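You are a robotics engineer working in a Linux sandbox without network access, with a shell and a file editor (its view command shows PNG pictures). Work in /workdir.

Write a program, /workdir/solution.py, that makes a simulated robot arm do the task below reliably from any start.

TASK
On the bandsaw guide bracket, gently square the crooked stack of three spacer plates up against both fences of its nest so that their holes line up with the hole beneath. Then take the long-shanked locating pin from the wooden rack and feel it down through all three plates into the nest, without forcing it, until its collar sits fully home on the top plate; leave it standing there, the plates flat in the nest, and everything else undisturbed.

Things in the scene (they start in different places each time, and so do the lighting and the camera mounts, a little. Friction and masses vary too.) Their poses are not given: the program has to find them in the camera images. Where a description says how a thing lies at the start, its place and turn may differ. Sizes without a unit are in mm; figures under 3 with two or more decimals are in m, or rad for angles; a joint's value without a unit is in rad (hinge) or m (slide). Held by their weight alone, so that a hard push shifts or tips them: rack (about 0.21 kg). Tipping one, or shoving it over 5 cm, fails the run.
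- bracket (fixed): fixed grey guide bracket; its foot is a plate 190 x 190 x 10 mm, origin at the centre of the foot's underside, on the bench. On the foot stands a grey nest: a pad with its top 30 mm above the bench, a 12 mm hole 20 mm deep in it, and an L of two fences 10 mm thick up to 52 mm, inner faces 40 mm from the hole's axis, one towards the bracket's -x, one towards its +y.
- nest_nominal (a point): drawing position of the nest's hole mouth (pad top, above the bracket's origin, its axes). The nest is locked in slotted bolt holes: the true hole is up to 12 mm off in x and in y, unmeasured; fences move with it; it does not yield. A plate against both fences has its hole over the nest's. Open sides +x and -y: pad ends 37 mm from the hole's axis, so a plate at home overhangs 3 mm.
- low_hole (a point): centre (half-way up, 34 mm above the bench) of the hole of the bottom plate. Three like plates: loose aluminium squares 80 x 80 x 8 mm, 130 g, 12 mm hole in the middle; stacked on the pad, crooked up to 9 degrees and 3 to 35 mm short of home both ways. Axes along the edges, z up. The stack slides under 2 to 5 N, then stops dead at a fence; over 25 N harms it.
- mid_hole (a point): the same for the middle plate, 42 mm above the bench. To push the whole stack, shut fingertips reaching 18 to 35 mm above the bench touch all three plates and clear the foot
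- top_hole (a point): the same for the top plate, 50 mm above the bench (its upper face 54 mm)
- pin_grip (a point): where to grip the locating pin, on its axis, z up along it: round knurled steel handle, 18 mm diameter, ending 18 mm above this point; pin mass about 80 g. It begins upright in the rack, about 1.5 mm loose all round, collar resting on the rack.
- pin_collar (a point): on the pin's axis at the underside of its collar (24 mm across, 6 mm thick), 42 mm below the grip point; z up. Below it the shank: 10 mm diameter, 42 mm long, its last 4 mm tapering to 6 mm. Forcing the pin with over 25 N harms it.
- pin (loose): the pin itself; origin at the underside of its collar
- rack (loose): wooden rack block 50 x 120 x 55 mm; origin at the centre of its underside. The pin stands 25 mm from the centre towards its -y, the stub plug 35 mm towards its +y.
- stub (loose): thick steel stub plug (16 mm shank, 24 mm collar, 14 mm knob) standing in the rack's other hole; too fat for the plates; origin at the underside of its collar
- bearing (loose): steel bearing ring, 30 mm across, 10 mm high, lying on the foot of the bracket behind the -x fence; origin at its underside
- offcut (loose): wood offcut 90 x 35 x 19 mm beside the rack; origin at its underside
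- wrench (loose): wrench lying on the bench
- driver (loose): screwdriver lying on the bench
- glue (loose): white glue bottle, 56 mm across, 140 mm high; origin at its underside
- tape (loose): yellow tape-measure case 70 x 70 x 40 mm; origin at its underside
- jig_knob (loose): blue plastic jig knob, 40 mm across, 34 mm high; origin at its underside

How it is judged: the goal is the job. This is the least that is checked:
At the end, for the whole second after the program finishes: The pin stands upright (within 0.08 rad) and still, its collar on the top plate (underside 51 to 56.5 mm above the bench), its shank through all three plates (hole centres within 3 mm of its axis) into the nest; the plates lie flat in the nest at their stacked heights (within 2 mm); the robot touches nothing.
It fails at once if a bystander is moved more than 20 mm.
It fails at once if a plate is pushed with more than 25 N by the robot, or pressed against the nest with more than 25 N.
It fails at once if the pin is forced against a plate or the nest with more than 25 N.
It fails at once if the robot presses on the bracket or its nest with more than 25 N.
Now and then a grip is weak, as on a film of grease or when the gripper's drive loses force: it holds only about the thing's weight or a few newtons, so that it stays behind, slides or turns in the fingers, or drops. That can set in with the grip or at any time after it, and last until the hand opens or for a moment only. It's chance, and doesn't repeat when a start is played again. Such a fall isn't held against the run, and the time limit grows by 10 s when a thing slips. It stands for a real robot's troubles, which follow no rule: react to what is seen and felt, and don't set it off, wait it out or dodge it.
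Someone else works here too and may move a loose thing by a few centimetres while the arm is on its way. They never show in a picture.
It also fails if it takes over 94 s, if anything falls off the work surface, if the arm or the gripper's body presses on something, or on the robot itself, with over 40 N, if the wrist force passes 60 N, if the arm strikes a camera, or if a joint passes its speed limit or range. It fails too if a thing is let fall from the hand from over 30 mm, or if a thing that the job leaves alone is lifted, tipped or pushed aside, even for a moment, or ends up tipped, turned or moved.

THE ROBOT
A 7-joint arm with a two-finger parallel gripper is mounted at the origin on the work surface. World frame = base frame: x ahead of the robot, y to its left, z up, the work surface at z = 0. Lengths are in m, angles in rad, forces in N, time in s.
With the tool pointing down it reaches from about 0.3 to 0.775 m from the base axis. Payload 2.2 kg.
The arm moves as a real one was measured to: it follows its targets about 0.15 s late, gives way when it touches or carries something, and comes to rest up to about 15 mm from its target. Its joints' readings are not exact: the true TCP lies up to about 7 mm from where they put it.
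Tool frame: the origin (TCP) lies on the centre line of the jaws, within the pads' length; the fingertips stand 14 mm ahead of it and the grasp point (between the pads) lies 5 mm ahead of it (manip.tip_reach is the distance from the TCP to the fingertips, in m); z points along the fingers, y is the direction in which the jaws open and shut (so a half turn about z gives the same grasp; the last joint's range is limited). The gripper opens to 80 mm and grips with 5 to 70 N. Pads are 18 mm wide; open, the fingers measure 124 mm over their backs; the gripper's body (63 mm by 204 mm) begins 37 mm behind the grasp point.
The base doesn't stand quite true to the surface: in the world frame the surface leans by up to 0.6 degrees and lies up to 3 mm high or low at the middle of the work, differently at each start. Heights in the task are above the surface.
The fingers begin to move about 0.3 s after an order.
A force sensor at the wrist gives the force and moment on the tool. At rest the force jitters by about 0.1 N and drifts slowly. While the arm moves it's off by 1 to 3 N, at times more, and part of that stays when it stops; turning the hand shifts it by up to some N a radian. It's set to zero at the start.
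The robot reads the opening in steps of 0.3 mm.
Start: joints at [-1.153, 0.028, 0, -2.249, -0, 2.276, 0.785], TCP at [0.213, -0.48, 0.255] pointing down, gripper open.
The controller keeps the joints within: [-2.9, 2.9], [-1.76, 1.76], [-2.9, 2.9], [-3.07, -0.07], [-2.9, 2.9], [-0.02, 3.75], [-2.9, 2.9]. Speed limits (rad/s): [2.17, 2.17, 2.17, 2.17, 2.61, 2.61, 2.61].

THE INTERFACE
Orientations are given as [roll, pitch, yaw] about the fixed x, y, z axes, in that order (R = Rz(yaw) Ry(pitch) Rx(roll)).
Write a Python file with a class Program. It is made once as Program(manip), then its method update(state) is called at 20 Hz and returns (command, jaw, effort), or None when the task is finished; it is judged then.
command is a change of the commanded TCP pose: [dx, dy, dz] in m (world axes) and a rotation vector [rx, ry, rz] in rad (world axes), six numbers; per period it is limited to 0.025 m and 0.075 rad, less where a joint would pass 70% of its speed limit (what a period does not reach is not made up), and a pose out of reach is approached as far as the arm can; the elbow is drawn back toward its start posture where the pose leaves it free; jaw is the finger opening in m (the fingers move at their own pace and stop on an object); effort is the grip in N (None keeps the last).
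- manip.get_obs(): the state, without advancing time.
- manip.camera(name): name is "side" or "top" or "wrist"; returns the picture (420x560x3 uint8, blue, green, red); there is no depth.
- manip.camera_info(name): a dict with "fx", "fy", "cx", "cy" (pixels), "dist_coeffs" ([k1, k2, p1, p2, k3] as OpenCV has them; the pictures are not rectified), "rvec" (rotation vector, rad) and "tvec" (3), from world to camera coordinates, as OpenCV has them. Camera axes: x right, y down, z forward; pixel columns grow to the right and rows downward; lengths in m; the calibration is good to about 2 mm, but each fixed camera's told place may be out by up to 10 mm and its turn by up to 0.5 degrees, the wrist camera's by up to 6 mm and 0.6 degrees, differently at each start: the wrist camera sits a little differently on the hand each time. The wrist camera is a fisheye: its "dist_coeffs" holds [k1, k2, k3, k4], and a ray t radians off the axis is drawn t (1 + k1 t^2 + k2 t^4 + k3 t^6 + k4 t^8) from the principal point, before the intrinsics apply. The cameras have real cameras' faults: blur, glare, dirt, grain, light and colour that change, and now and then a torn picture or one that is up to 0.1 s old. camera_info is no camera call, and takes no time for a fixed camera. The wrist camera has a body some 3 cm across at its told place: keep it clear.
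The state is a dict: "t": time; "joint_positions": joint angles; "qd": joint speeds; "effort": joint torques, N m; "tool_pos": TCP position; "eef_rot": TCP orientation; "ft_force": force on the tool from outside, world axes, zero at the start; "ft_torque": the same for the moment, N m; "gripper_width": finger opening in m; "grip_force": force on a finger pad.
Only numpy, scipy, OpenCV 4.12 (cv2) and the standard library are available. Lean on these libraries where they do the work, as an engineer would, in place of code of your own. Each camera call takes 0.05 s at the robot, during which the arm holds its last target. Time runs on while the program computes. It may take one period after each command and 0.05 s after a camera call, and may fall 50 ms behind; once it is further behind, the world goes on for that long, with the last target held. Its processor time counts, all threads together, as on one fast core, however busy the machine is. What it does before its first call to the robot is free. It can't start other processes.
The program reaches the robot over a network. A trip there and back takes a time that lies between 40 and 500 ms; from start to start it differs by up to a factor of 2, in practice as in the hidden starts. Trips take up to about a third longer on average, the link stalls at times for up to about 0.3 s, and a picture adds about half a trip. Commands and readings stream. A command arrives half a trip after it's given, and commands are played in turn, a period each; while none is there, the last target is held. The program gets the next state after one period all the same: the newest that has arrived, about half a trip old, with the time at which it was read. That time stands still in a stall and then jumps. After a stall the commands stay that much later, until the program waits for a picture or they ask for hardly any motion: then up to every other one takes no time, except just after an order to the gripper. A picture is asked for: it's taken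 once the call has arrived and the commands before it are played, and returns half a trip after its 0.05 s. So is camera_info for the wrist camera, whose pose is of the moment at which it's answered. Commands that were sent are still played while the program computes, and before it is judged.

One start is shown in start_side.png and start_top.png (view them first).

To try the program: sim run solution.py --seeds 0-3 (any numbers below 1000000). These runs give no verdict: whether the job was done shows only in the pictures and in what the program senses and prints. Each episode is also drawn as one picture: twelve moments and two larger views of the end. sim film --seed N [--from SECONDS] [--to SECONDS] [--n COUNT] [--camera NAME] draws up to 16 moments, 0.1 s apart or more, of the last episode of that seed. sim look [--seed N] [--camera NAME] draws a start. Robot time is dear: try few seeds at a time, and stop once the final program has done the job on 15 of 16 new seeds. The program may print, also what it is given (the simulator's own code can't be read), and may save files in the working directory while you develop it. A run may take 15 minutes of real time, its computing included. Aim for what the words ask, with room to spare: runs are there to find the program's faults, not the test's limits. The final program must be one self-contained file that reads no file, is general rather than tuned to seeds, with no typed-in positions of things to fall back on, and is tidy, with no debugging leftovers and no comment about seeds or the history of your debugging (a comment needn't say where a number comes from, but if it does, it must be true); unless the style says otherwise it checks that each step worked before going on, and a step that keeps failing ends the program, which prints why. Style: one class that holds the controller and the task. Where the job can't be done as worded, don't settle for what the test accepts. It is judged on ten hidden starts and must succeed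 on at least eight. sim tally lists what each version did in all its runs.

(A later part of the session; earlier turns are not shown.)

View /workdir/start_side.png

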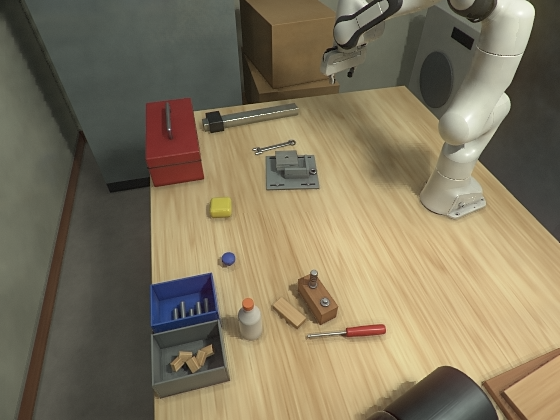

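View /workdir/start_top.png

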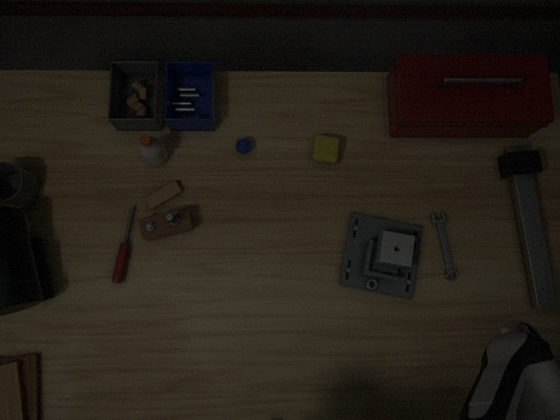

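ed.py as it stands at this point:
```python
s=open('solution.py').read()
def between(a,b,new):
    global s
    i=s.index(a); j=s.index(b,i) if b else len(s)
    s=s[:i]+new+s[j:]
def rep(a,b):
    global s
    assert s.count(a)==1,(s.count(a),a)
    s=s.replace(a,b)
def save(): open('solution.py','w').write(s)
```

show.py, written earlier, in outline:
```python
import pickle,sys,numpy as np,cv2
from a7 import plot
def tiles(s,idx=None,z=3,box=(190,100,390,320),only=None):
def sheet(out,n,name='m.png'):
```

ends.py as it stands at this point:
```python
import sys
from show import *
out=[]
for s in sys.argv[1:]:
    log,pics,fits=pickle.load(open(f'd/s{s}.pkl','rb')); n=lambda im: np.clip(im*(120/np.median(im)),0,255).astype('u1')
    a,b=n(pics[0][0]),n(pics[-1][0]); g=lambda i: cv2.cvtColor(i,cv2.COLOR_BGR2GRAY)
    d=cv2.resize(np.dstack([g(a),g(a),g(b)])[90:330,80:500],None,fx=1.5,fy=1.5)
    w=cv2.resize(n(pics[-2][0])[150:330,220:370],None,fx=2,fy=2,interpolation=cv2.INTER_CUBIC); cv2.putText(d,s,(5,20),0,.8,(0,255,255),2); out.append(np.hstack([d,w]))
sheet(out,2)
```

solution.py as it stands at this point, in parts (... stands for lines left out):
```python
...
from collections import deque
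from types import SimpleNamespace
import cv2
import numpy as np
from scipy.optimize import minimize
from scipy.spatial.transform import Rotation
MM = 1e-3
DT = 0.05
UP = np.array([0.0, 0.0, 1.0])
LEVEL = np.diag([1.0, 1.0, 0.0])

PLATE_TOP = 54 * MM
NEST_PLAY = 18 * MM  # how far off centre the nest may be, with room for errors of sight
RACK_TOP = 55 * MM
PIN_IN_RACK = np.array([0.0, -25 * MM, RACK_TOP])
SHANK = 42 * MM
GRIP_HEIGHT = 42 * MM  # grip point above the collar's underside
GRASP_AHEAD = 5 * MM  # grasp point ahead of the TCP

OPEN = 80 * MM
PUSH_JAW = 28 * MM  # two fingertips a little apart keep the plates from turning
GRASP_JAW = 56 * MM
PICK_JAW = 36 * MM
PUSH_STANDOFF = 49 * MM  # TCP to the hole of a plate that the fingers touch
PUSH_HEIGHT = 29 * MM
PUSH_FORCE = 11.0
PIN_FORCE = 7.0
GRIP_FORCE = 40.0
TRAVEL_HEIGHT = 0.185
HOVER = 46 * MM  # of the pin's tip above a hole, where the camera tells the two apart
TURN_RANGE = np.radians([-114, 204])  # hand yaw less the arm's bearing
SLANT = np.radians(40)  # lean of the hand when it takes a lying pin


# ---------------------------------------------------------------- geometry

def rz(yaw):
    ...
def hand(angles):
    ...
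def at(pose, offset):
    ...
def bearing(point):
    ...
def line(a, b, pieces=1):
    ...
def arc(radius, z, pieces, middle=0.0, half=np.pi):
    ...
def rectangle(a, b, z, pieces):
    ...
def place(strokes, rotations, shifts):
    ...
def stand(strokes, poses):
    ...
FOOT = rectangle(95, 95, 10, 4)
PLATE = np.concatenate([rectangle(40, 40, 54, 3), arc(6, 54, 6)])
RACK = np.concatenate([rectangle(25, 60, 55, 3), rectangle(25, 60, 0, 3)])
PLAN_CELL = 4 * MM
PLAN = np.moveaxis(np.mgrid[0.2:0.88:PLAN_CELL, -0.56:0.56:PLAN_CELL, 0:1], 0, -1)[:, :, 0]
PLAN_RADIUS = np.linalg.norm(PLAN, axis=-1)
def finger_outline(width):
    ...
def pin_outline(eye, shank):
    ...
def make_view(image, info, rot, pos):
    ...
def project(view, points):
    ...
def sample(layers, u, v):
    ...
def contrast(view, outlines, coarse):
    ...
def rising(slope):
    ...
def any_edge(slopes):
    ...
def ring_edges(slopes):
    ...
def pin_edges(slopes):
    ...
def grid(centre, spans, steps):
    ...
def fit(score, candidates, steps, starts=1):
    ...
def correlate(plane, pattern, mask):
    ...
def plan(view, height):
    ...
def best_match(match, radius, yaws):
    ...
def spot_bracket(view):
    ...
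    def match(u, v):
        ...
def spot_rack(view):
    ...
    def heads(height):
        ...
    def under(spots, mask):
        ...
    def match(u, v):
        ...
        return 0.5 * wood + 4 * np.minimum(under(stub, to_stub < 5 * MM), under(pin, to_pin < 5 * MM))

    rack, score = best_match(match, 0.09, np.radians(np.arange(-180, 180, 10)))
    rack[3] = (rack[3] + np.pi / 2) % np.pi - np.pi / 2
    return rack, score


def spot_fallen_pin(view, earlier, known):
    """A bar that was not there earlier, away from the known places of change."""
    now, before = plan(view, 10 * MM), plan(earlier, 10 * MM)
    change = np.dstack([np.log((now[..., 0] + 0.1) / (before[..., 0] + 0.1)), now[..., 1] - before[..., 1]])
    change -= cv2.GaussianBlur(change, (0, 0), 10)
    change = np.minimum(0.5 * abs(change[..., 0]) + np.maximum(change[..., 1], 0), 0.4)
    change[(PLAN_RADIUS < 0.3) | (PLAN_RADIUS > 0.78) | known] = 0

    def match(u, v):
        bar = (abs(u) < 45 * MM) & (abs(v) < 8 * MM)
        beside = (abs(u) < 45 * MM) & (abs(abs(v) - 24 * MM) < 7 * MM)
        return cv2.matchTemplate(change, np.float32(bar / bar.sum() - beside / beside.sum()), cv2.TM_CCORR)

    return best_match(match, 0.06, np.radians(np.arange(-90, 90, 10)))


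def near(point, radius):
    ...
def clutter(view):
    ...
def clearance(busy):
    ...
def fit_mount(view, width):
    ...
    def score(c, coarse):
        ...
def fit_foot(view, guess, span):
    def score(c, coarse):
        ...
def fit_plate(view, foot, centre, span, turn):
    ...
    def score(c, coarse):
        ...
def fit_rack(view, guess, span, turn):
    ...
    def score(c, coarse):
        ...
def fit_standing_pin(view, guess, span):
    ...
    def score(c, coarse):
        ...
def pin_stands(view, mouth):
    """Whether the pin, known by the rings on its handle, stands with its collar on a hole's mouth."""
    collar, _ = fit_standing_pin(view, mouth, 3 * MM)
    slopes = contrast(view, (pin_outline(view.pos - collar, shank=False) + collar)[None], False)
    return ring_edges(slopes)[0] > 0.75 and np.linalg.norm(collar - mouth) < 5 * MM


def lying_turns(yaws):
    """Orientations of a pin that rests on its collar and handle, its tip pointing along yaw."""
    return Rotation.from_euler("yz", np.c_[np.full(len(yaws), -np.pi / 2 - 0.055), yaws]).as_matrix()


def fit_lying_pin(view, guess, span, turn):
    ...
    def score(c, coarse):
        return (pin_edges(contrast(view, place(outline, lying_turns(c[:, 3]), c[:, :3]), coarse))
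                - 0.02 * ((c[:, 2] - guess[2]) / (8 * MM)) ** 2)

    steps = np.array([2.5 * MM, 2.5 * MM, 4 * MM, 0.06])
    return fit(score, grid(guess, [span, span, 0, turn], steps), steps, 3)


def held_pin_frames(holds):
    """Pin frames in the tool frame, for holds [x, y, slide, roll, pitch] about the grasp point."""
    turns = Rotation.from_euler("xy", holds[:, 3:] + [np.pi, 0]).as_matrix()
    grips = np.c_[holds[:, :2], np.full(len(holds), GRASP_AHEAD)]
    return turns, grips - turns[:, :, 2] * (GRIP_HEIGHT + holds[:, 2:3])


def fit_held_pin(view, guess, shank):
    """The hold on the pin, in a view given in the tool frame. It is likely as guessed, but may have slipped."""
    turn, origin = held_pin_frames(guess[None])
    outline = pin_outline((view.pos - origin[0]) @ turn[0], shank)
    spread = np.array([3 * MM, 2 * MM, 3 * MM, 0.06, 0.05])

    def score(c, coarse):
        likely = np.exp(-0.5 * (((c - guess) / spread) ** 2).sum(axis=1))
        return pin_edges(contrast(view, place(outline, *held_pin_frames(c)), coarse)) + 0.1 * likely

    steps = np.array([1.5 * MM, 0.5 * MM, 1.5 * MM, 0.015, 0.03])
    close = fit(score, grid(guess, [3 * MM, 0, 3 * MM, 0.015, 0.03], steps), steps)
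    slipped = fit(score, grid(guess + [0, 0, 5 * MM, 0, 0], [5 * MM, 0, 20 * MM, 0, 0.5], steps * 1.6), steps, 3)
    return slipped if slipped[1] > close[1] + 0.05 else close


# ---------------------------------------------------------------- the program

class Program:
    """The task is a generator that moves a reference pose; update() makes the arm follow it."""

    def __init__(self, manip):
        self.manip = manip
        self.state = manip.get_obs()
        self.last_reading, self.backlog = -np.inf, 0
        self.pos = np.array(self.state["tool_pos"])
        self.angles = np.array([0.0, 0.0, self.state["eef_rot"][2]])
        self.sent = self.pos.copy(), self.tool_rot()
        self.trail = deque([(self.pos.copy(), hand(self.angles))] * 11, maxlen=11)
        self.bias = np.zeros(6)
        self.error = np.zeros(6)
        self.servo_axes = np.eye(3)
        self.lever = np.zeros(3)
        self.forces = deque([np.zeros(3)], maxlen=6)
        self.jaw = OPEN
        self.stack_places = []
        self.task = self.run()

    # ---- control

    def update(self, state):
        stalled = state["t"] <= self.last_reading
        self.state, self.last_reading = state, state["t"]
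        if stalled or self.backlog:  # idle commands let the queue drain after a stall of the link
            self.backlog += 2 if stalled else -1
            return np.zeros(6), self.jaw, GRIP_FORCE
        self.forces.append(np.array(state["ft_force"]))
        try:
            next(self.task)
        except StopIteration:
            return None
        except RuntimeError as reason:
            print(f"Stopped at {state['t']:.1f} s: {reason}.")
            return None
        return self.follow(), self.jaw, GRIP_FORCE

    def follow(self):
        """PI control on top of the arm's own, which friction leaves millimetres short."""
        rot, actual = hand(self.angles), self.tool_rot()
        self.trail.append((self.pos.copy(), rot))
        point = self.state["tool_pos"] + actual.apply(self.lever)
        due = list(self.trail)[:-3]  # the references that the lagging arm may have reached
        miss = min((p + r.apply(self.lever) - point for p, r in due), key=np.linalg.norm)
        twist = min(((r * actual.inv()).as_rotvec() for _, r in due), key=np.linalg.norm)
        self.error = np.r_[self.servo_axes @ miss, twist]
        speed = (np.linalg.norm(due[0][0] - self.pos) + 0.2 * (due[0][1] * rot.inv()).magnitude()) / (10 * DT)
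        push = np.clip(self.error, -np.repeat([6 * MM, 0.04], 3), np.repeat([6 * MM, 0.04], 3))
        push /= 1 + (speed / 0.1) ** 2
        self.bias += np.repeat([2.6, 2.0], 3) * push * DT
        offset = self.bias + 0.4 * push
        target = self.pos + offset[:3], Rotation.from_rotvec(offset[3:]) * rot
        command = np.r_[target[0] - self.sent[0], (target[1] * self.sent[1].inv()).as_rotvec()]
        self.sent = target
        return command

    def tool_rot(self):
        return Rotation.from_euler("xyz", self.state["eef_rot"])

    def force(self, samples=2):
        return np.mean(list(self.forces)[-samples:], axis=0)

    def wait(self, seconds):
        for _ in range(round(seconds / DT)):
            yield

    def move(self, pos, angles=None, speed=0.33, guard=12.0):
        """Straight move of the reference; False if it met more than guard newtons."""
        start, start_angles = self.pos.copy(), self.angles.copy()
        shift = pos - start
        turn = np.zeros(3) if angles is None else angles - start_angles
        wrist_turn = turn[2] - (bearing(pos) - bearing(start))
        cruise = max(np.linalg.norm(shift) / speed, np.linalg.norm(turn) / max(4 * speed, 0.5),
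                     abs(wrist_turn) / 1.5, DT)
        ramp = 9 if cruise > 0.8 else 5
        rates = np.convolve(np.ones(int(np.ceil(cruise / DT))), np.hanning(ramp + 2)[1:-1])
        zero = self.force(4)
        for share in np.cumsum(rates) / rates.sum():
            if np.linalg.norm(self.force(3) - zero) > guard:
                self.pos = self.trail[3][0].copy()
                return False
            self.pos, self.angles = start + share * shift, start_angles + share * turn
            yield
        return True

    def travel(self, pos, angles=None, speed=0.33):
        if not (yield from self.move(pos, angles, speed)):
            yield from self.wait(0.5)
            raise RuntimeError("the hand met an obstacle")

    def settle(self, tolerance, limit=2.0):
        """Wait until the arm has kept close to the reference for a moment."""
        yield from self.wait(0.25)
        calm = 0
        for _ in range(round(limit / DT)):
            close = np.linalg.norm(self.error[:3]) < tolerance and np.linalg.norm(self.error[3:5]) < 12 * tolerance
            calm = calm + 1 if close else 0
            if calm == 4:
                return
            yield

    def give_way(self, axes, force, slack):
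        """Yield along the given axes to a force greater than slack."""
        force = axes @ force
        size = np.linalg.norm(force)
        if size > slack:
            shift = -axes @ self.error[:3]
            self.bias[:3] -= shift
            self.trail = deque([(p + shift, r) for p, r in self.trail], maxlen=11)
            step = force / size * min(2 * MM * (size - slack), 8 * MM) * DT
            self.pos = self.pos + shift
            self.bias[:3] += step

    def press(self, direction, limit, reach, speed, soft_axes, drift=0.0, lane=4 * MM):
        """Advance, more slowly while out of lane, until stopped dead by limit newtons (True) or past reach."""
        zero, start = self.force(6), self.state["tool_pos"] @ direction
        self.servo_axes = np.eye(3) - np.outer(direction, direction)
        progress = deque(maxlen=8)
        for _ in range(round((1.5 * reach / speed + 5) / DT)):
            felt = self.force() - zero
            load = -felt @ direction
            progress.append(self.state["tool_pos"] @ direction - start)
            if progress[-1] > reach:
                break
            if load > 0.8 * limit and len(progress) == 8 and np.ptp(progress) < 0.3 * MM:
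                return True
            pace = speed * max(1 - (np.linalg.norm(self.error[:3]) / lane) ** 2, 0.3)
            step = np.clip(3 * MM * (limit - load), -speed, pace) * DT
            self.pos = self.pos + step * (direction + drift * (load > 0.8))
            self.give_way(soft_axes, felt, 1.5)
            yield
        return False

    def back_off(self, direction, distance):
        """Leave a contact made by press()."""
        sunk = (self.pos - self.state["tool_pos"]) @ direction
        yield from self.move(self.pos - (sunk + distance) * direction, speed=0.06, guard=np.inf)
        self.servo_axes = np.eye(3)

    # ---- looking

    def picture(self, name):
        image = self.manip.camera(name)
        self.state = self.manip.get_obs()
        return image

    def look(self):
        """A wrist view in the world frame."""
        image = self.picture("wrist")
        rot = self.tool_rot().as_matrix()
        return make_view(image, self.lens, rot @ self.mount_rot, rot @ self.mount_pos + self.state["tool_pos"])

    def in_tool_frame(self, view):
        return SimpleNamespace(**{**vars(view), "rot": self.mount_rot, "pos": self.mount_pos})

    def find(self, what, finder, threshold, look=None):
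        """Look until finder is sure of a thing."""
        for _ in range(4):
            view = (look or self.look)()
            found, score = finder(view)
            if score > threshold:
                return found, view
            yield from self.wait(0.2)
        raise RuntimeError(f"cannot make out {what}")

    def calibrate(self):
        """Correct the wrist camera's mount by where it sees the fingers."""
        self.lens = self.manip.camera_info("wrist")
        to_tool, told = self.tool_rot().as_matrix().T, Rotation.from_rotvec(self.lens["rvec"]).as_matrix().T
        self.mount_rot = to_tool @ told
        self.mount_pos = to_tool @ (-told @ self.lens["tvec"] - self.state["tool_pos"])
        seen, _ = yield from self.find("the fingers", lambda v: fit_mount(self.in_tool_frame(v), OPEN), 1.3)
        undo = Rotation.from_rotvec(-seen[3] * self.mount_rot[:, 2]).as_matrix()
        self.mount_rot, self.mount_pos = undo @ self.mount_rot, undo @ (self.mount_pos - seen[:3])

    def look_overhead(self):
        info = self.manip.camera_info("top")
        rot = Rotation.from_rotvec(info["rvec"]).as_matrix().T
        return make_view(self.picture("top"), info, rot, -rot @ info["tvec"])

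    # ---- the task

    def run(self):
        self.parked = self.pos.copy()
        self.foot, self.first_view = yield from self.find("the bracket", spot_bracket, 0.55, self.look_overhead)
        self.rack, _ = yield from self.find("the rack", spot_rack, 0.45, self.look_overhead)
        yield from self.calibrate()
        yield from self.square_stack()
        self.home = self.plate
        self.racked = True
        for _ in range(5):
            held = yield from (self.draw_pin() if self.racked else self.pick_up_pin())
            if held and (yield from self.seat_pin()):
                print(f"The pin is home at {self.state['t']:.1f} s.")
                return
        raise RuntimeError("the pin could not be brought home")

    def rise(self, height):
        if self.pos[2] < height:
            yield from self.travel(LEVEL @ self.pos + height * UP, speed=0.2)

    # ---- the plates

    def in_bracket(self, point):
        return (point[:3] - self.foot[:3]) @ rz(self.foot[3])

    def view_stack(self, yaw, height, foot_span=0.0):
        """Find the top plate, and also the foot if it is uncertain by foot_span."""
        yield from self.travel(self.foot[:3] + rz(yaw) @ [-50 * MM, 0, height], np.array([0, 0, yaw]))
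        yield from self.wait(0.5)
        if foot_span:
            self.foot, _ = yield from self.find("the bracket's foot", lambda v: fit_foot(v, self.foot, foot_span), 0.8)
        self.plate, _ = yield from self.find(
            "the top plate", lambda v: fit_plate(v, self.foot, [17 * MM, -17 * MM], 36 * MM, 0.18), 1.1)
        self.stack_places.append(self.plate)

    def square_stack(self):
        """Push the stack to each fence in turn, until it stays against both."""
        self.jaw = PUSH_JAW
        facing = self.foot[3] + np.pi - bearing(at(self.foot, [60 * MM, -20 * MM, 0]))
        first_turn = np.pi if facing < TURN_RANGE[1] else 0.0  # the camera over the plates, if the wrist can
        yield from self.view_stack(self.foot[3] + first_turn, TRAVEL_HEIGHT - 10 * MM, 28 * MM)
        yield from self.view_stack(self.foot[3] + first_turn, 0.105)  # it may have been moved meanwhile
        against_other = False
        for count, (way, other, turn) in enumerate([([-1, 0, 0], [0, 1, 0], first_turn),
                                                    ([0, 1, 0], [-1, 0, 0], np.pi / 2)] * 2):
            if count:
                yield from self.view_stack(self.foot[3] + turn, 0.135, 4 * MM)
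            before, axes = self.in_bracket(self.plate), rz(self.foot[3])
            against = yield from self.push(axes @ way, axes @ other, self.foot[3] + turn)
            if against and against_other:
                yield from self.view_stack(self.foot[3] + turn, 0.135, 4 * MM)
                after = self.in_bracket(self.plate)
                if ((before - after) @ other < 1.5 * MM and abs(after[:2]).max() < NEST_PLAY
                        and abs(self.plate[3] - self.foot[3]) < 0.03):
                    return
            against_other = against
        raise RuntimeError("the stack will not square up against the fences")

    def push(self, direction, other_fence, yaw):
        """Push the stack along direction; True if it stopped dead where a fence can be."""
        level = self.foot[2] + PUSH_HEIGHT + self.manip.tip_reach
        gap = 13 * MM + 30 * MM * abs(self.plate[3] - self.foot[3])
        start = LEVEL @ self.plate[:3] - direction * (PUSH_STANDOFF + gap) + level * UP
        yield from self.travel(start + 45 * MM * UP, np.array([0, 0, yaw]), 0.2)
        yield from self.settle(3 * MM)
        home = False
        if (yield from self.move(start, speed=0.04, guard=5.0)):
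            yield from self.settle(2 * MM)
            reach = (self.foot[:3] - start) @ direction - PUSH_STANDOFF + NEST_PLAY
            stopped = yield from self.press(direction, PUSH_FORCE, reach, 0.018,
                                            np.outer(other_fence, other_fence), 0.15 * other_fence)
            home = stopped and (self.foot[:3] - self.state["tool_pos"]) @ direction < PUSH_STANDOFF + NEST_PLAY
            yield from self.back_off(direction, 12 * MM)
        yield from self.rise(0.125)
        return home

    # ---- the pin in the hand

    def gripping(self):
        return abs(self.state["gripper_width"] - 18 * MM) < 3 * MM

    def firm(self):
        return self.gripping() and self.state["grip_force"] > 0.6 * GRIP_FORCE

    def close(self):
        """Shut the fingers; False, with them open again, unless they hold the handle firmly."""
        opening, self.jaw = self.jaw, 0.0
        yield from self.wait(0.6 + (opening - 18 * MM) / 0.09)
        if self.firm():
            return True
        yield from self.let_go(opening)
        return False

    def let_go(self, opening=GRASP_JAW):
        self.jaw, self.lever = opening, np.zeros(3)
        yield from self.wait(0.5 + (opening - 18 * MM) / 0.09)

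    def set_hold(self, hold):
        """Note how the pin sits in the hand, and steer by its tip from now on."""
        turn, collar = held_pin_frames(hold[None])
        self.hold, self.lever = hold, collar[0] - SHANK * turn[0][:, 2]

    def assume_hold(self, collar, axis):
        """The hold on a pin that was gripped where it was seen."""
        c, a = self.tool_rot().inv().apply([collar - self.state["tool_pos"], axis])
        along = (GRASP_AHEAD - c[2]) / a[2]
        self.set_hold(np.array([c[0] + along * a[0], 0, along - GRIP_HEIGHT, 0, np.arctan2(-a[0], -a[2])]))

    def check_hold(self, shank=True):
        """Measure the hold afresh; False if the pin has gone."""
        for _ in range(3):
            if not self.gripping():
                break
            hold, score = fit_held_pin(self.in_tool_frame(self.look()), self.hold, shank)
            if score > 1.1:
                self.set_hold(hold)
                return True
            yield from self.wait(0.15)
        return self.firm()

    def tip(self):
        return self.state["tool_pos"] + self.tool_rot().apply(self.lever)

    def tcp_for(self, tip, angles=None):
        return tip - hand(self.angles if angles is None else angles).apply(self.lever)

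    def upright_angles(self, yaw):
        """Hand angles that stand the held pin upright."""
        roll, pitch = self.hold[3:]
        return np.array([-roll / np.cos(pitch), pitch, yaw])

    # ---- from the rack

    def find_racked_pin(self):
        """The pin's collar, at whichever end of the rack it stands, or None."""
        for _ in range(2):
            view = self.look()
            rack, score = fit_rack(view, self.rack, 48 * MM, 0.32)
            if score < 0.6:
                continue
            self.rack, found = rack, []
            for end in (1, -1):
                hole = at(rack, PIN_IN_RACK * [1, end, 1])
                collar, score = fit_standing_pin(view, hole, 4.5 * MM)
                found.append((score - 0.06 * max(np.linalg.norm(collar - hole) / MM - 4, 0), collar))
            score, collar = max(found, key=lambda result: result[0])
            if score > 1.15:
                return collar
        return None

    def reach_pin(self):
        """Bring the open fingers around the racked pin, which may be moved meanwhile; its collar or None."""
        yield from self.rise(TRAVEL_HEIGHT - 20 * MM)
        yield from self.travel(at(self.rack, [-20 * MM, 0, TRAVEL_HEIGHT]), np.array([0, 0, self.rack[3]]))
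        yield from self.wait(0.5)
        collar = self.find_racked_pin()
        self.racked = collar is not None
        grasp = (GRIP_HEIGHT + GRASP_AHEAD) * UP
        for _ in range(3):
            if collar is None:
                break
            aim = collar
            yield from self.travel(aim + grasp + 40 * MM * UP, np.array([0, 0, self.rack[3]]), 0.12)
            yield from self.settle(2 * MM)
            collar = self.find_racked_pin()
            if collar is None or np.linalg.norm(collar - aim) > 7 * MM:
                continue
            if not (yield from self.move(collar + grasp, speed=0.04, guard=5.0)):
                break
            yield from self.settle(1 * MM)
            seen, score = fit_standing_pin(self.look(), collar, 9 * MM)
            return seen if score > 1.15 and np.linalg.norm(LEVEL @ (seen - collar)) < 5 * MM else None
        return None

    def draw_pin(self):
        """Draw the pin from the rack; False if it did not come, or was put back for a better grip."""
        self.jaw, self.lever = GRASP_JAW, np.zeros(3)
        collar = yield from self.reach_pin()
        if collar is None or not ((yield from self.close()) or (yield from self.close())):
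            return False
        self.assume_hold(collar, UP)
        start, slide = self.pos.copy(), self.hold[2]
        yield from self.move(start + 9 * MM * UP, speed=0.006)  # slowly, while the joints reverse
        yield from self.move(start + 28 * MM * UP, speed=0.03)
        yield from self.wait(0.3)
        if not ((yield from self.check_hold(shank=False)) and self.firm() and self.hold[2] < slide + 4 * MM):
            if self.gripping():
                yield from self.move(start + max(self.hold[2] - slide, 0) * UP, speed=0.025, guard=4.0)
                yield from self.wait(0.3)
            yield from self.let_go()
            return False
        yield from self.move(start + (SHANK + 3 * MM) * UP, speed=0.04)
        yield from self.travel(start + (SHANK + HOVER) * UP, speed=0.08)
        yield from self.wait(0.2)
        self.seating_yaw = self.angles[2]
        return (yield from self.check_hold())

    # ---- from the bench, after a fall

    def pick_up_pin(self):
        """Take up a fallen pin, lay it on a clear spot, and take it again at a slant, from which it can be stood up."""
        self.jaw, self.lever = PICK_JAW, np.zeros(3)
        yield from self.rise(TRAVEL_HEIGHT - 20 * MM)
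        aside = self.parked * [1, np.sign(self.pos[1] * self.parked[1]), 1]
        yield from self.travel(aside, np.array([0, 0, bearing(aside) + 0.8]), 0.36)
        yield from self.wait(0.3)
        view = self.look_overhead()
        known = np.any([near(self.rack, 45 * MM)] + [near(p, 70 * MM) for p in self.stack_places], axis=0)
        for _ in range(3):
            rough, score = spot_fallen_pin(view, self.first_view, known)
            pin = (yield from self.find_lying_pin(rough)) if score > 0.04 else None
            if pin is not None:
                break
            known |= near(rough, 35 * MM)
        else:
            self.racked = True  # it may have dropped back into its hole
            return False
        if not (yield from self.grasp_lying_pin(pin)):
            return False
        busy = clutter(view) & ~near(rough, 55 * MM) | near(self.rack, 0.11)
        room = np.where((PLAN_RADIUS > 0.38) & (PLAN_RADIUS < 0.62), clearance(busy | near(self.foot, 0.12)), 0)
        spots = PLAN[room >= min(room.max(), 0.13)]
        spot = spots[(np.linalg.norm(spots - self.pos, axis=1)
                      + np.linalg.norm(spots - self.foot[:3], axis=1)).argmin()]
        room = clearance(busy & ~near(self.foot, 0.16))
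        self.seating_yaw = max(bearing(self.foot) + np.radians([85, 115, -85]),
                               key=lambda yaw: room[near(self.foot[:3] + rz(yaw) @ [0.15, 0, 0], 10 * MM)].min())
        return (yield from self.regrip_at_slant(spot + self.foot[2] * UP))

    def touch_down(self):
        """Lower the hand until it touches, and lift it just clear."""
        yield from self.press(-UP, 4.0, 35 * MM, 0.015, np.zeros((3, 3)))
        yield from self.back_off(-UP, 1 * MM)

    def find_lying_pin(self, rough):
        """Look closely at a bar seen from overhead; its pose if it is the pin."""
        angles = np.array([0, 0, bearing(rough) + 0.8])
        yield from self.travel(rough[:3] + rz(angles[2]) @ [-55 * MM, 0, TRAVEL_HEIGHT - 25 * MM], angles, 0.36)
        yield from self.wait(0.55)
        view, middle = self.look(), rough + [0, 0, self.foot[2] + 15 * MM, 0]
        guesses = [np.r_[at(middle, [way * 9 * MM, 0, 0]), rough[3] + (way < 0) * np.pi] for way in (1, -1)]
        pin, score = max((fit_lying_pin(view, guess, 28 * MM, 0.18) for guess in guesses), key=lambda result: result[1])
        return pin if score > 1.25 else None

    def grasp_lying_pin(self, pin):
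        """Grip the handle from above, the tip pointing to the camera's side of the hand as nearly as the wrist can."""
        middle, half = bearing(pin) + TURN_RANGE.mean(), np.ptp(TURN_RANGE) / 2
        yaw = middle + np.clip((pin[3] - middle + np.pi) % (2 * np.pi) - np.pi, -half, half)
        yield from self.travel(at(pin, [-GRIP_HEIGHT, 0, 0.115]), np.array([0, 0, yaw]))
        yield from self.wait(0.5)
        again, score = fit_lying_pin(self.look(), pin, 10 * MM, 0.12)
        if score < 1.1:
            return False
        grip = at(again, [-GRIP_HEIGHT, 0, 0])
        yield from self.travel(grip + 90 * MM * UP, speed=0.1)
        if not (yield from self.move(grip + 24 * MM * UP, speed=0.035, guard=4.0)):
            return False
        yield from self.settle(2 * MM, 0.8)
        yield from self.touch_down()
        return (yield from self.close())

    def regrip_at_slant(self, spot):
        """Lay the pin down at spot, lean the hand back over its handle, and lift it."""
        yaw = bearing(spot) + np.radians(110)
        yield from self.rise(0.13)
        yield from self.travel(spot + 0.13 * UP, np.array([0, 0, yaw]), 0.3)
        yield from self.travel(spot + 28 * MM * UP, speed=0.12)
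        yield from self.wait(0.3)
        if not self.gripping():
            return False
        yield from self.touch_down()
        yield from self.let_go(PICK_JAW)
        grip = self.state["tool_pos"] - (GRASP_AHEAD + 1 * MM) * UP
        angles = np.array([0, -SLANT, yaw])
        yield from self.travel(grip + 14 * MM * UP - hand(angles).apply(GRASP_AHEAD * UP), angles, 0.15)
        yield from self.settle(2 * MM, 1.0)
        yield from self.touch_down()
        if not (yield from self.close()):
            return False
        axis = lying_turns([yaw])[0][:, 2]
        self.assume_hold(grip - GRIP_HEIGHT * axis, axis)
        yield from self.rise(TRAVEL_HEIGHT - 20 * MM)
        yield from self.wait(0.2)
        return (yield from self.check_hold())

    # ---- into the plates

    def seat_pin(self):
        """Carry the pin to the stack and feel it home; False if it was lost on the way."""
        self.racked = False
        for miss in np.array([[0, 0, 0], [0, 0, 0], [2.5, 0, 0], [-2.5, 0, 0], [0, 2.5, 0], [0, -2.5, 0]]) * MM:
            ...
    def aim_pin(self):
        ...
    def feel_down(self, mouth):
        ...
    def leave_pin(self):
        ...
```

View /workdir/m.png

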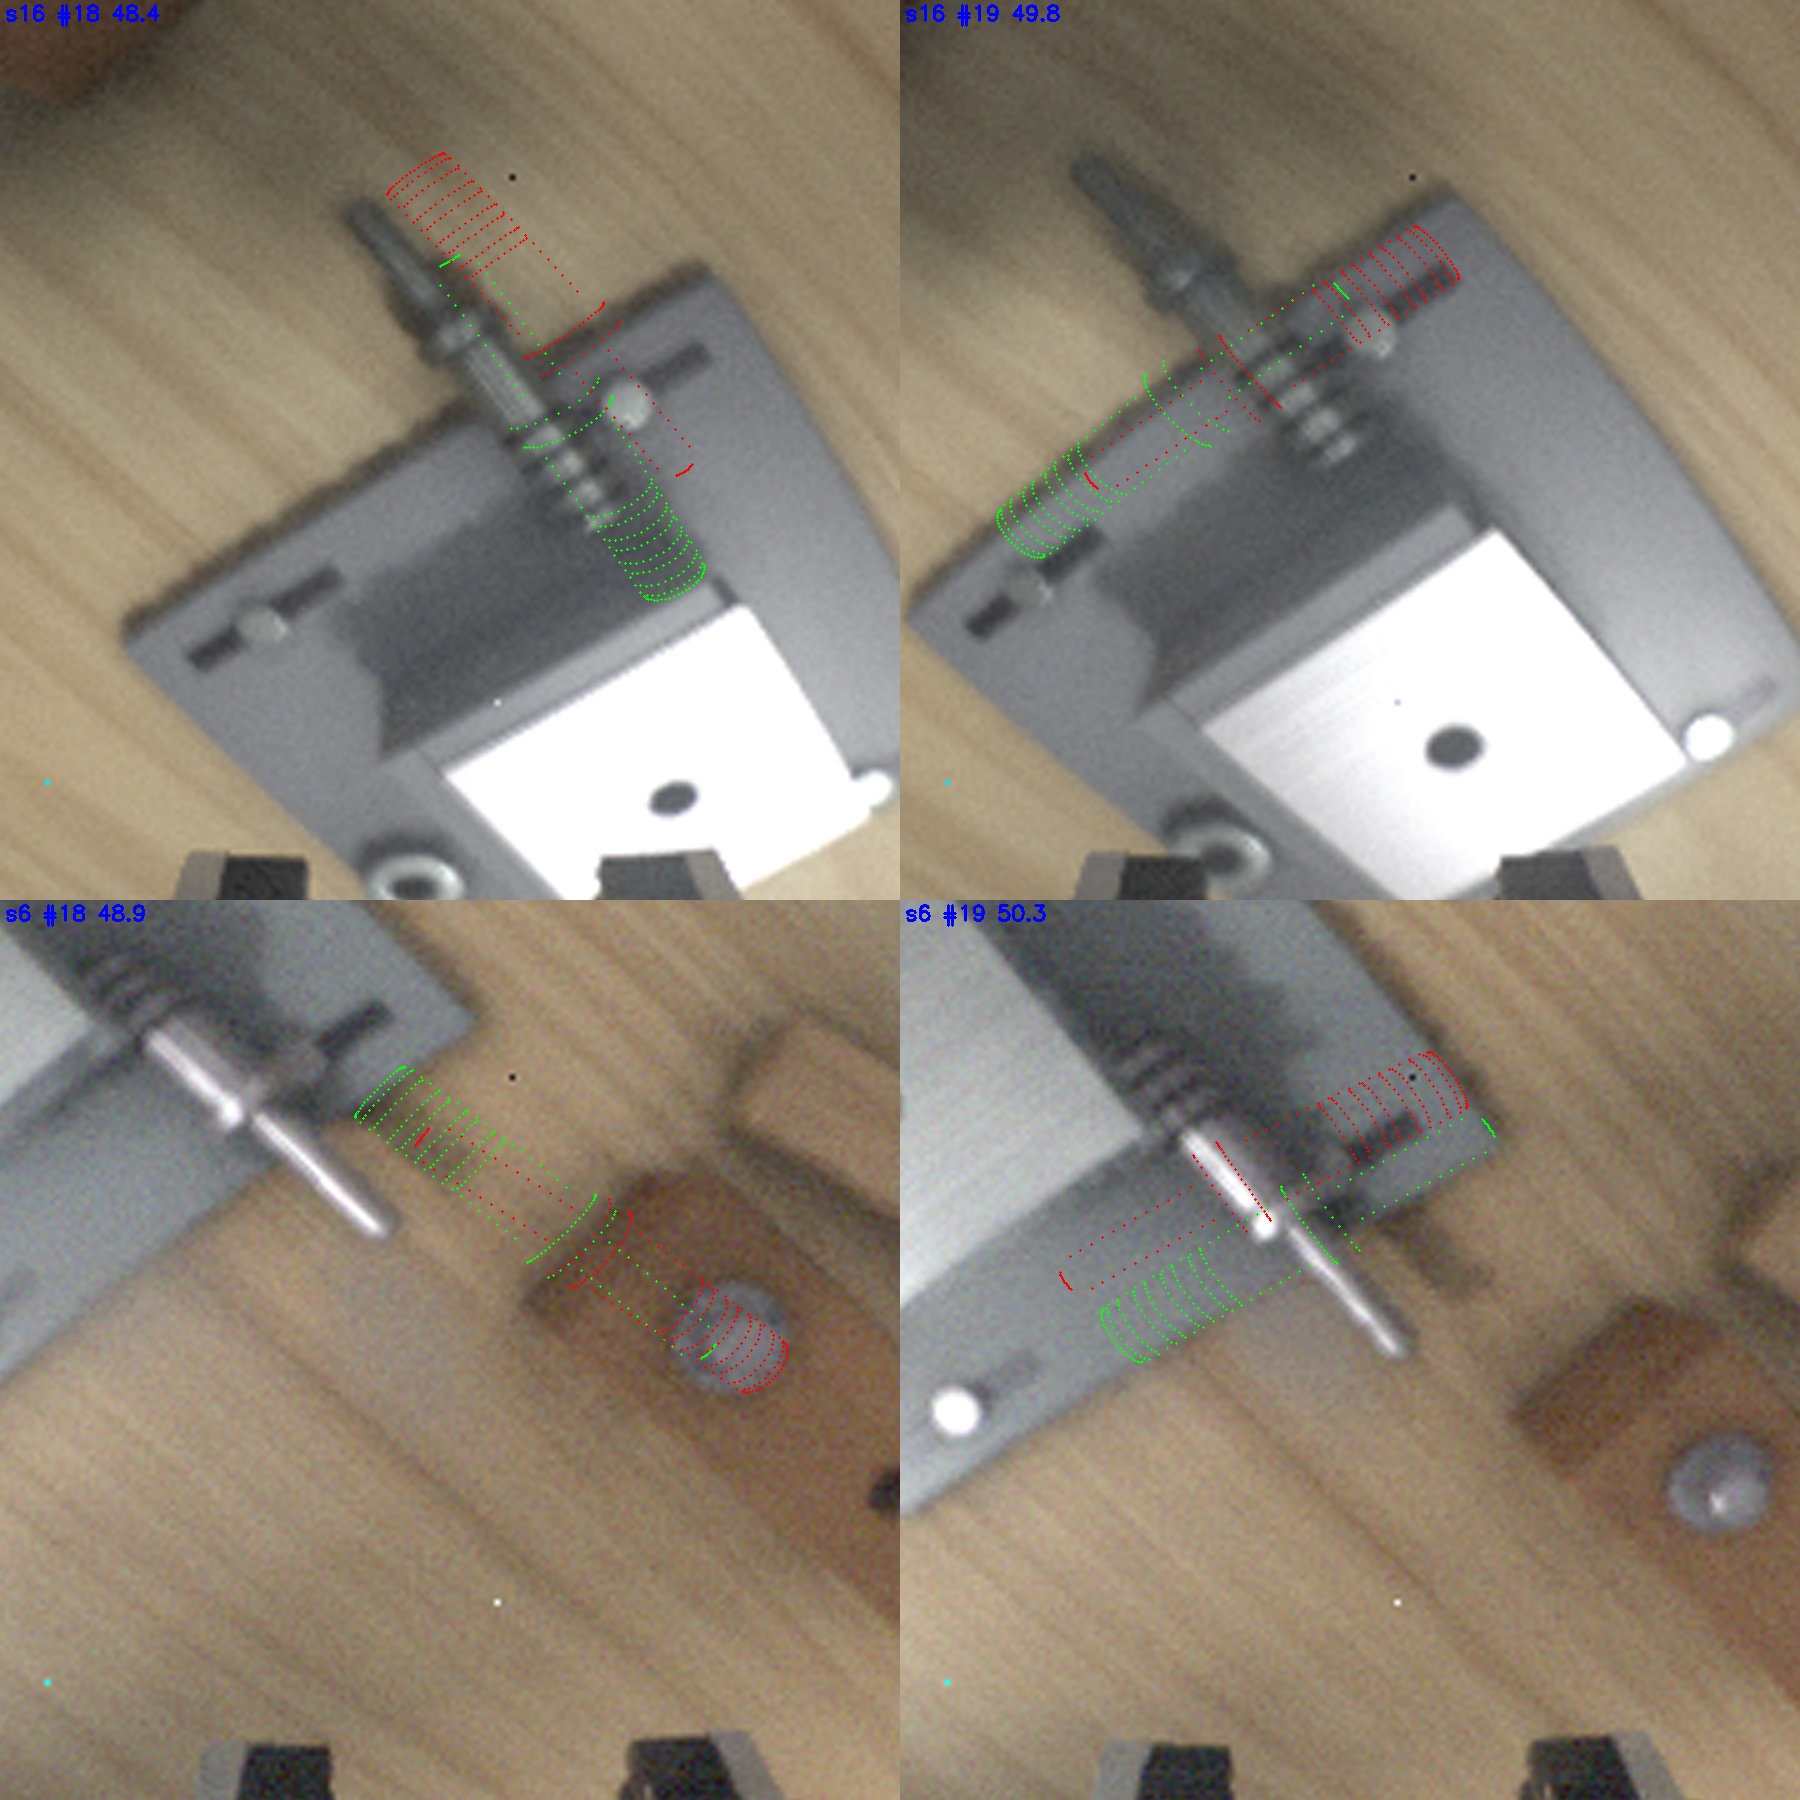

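```bash
cd /workdir; python3 - <<'E'
from ed import *
between('def lying_turns','def held_pin_frames','''def lying_turns(poses):
    """Orientations of lying pins, for poses [x, y, z, direction of the tip, rise of the handle]."""
    return Rotation.from_euler("yz", np.c_[poses[:, 4] - np.pi / 2, poses[:, 3]]).as_matrix()


def fit_lying_pin(view, guess, along, across, turn):
    """Pose of a lying pin's collar, sought along and across the guessed one."""
    outline = pin_outline((view.pos - guess[:3]) @ lying_turns(guess[None])[0], shank=True)

    def score(c, coarse):
        slopes = contrast(view, place(outline, lying_turns(c), c[:, :3]), coarse)
        return (0.8 * pin_edges(slopes) + 0.2 * ring_edges(slopes)
                - 0.02 * ((c[:, 2] - guess[2]) / (6 * MM)) ** 2 - 0.02 * (c[:, 4] / 0.15) ** 2)

    steps = np.array([2.5 * MM, 2.5 * MM, 4 * MM, 0.07, 0.1])
    candidates = grid(np.zeros(5), [along, across, 0, turn, 0], steps)
    candidates[:, :3] = candidates[:, :3] @ rz(guess[3]).T
    return fit(score, candidates + guess, steps, 4)


''')
between('''        view, middle = self.look(), rough''','    # ---- into the plates','''        view = self.look()
        guesses = [np.r_[rough[:2], self.foot[2] + 16 * MM, rough[3] + flip, 0] for flip in (0, np.pi)]
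        pin, score = max((fit_lying_pin(view, guess, 60 * MM, 25 * MM, 0.35) for guess in guesses),
                         key=lambda result: result[1])
        return pin if score > 1.2 else None

    def finger_room(self, grip):
        """Distance of the open fingers, at a pose on a lying pin, from the nest and the rack."""
        fingers = np.array([at(grip, [x * MM, y * MM, 0]) for x in (-9, 9) for y in (-42, -18, 18, 42)])
        blocks = ((np.r_[at(self.home, [-5 * MM, 5 * MM, 0]), self.foot[3]], [45, 45]), (self.rack, [25, 60]))
        return min((abs((fingers - pose[:3]) @ rz(pose[3]))[:, :2] - np.array(half) * MM).max(axis=1).min()
                   for pose, half in blocks)

    def grasp_lying_pin(self, pin):
        """Grip from above, the tip toward the camera's side; how far up the pin the grip is, or None."""
        middle, half = bearing(pin) + TURN_RANGE.mean(), np.ptp(TURN_RANGE) / 2
        yaw = middle + np.clip((pin[3] - middle + np.pi) % (2 * np.pi) - np.pi, -half, half)
        yield from self.travel(at(pin, [-55 * MM, 0, 0.12]), np.array([0, 0, yaw]))
        yield from self.wait(0.5)
        pin, score = fit_lying_pin(self.look(), pin, 7.5 * MM, 7.5 * MM, 0.07)
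        if score < 1.0:
            return None
        for height, width in ((GRIP_HEIGHT, HANDLE), (20 * MM, HANDLE), (-22 * MM, 10 * MM)):
            grip = pin[:3] + height * lying_turns(pin[None])[0][:, 2]
            if self.finger_room(np.r_[grip, yaw]) > 4 * MM:
                break
        else:
            raise RuntimeError("the pin has fallen where the fingers cannot get around it")
        yield from self.travel(grip + 90 * MM * UP, speed=0.1)
        if not (yield from self.move(grip + 22 * MM * UP, speed=0.04, guard=4.0)):
            return None
        yield from self.settle(2 * MM, 0.6)
        yield from self.touch_down()
        return height if (yield from self.close(width)) else None

    def regrip_at_slant(self, spot, height):
        """Lay the pin down at spot, lean the hand back over its handle, and lift it."""
        yaw = bearing(spot) + np.radians(110)
        axis = rz(yaw) @ [-1, 0, 0]
        laid = spot + (height - GRIP_HEIGHT) * axis
        yield from self.rise(0.13)
        yield from self.travel(laid + 0.13 * UP, np.array([0, 0, yaw]), 0.3)
        yield from self.travel(laid + 38 * MM * UP, speed=0.12)
        yield from self.wait(0.3)
        if not self.gripping():
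            return False
        yield from self.touch_down()
        yield from self.let_go(PICK_JAW)
        grip = LEVEL @ self.state["tool_pos"] + (GRIP_HEIGHT - height) * axis + (spot[2] + 25 * MM) * UP
        angles = np.array([0, -SLANT, yaw])
        yield from self.travel(grip - hand(angles).apply(GRASP_AHEAD * UP), angles, 0.15)
        yield from self.settle(2 * MM, 1.0)
        yield from self.touch_down()
        if not (yield from self.close(HANDLE)):
            return False
        pads = self.state["tool_pos"] + self.tool_rot().apply(GRASP_AHEAD * UP)
        self.assume_hold(pads - 4 * MM * UP - GRIP_HEIGHT * axis, axis)  # the bench keeps the pads above the axis
        yield from self.rise(TRAVEL_HEIGHT - 20 * MM)
        yield from self.wait(0.2)
        return (yield from self.check_hold())

''')
rep('''        if not (yield from self.grasp_lying_pin(pin)):
            return False
''','''        height = yield from self.grasp_lying_pin(pin)
        if height is None:
            return False
''')
rep("regrip_at_slant(spot + self.foot[2] * UP))","regrip_at_slant(spot + self.foot[2] * UP, height))")
rep("self.press(-UP, 4.0, 35 * MM, 0.015,","self.press(-UP, 4.0, 45 * MM, 0.018,")
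between('    def gripping(self)','    def set_hold','''    def gripping(self):
        return abs(self.state["gripper_width"] - self.gripped_width) < 3 * MM

    def firm(self):
        return self.gripping() and self.state["grip_force"] > 0.6 * GRIP_FORCE

    def close(self, width):
        """Shut the fingers; False, with them open again, unless they hold that width firmly."""
        opening, self.jaw, self.gripped_width = self.jaw, 0.0, width
        yield from self.wait(0.6 + (opening - width) / FINGER_SPEED)
        if self.firm():
            return True
        yield from self.let_go(opening)
        return False

    def let_go(self, opening=GRASP_JAW):
        self.jaw, self.lever = opening, np.zeros(3)
        yield from self.wait(0.5 + (opening - self.gripped_width) / FINGER_SPEED)

''')
rep("((yield from self.close()) or (yield from self.close()))","((yield from self.close(HANDLE)) or (yield from self.close(HANDLE)))")
rep("SHANK = 42 * MM\n","SHANK = 42 * MM  # length\nHANDLE = 18 * MM  # diameter\n")
rep("GRIP_FORCE = 40.0\n","GRIP_FORCE = 40.0\nFINGER_SPEED = 0.09\n")
save()
E
cat > a16.py <<'E'
import pickle,numpy as np,time,cv2
from solution import *
from show import sheet
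np.set_printoptions(precision=1,suppress=True,linewidth=200)
out=[]
for s in (16,6,7):
    log,pics,fits=pickle.load(open(f'd/s{s}.pkl','rb'))
    for f in [f for f in fits if f[0]=='spot_fallen_pin' and f[2][1]>.04][:4]:
        k=[id(x) for x in fits].index(id(f)); i=fits[k+1][1]; v=make_view(*pics[i][:4]); r=f[2][0]; t=time.time()
        R=[fit_lying_pin(v,np.r_[r[:2],.016,r[3]+fl,0],.06,.025,.35) for fl in (0,np.pi)]; p,sc=max(R,key=lambda x:x[1]); print(s,i,p*1e3,'%.2f %.2f'%(sc,min(x[1] for x in R)),'%.2f'%(time.time()-t))
        B=cv2.resize(pics[i][0],None,fx=3,fy=3); T=lying_turns(p[None])
        for a,b in zip(*[x.ravel() for x in project(v,place(pin_outline((v.pos-p[:3])@T[0],True),T,p[None,:3]))]): cv2.circle(B,(int((a+.5)*3),int((b+.5)*3)),0,(0,255,0),-1)
        out.append(B[270:750,570:1110])
sheet(out,4)
E
python3 a16.py
```

View /workdir/m.png

```text
16 18 [ 497.   -25.2   14.2 1514.8  -18. ] 1.15 1.02 1.25
16 19 [ 445.7   -2.6   19.  -152.9   80.4] 0.90 0.89 0.98
16 23 [ 498.3  -26.7   17.5 1562.8  -88.3] 1.19 1.03 1.15
16 24 [434.2  -4.3  17.  -48.  -40.9] 0.89 0.87 1.29
6 18 [  541.4    61.6    15.5 -1603.7     0.7] 1.45 0.91 1.29
6 19 [596.   67.7  17.2 -75.7  56.8] 1.12 1.06 1.35
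6 20 [ 590.3  100.5   14.3 1078.4 -125.3] 0.84 0.82 1.26
6 24 [  541.3    63.2    15.8 -1602.4     6.4] 1.51 0.95 1.22
7 18 [ 601.    64.7   11.9 1794.8  -43.9] 1.77 1.07 1.29
```

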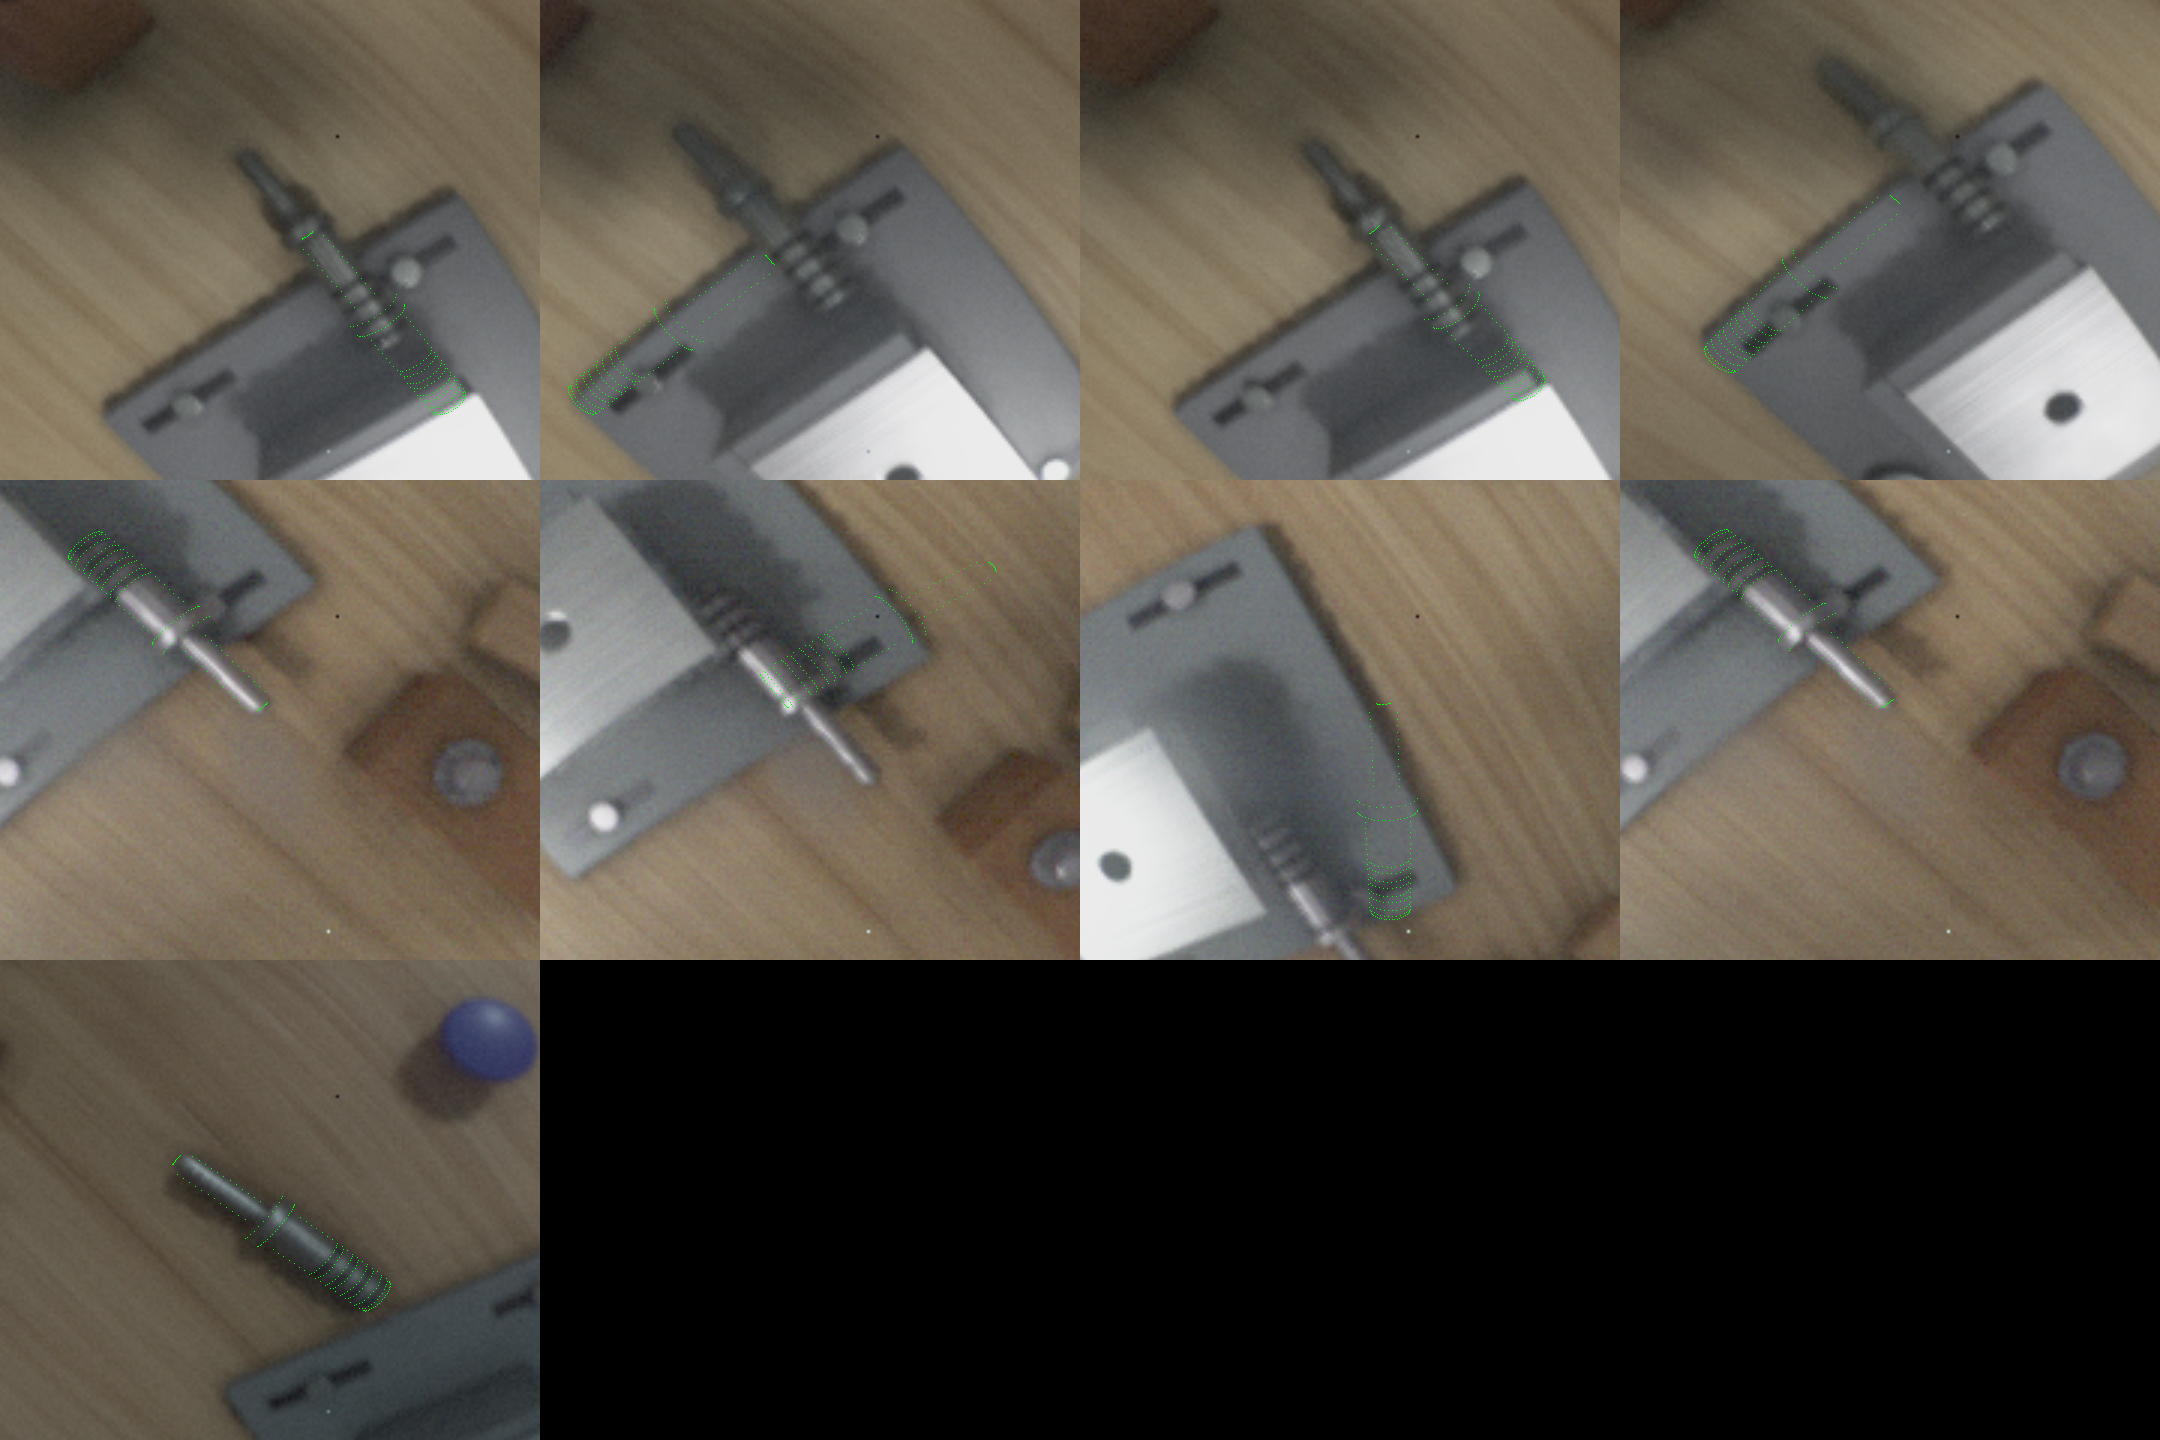

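```bash
cd /workdir; python3 - <<'E'
from ed import *
rep('''    def score(c, coarse):
        slopes = contrast(view, place(outline, lying_turns(c), c[:, :3]), coarse)
''','''    def score(c, _):
        slopes = contrast(view, place(outline, lying_turns(c), c[:, :3]), False)  # blurring would hide the rings
''')
rep("0.02 * (c[:, 4] / 0.15) ** 2)","0.02 * (c[:, 4] / 0.25) ** 2)")
rep("return fit(score, candidates + guess, steps, 4)","return fit(score, candidates + guess, steps, 5)")
save()
E
python3 a16.py
```

```text
16 18 [ 501.2   21.3   15.1 1464.3  205.9] 1.33 1.02 1.13
16 19 [ 445.5   -2.4   19.2 -143.3   99.4] 0.91 0.89 0.96
16 23 [ 501.4   19.    13.  1458.4  237.6] 1.29 1.03 0.96
16 24 [434.   -4.1  17.1 -43.2 -47.9] 0.89 0.84 1.11
6 18 [  541.4    61.2    17.  -1598.    -11.4] 1.45 0.92 1.50
6 19 [ 595.6   61.3   18.8 -304.2    2.1] 1.11 1.08 1.36
6 20 [ 590.1   99.8   16.1 1077.4    4.8] 0.85 0.84 1.29
6 24 [  541.2    63.4    15.2 -1606.1    10.1] 1.51 0.99 1.37
7 18 [ 600.9   64.4   10.7 1798.8  -28. ] 1.77 1.10 1.60
```

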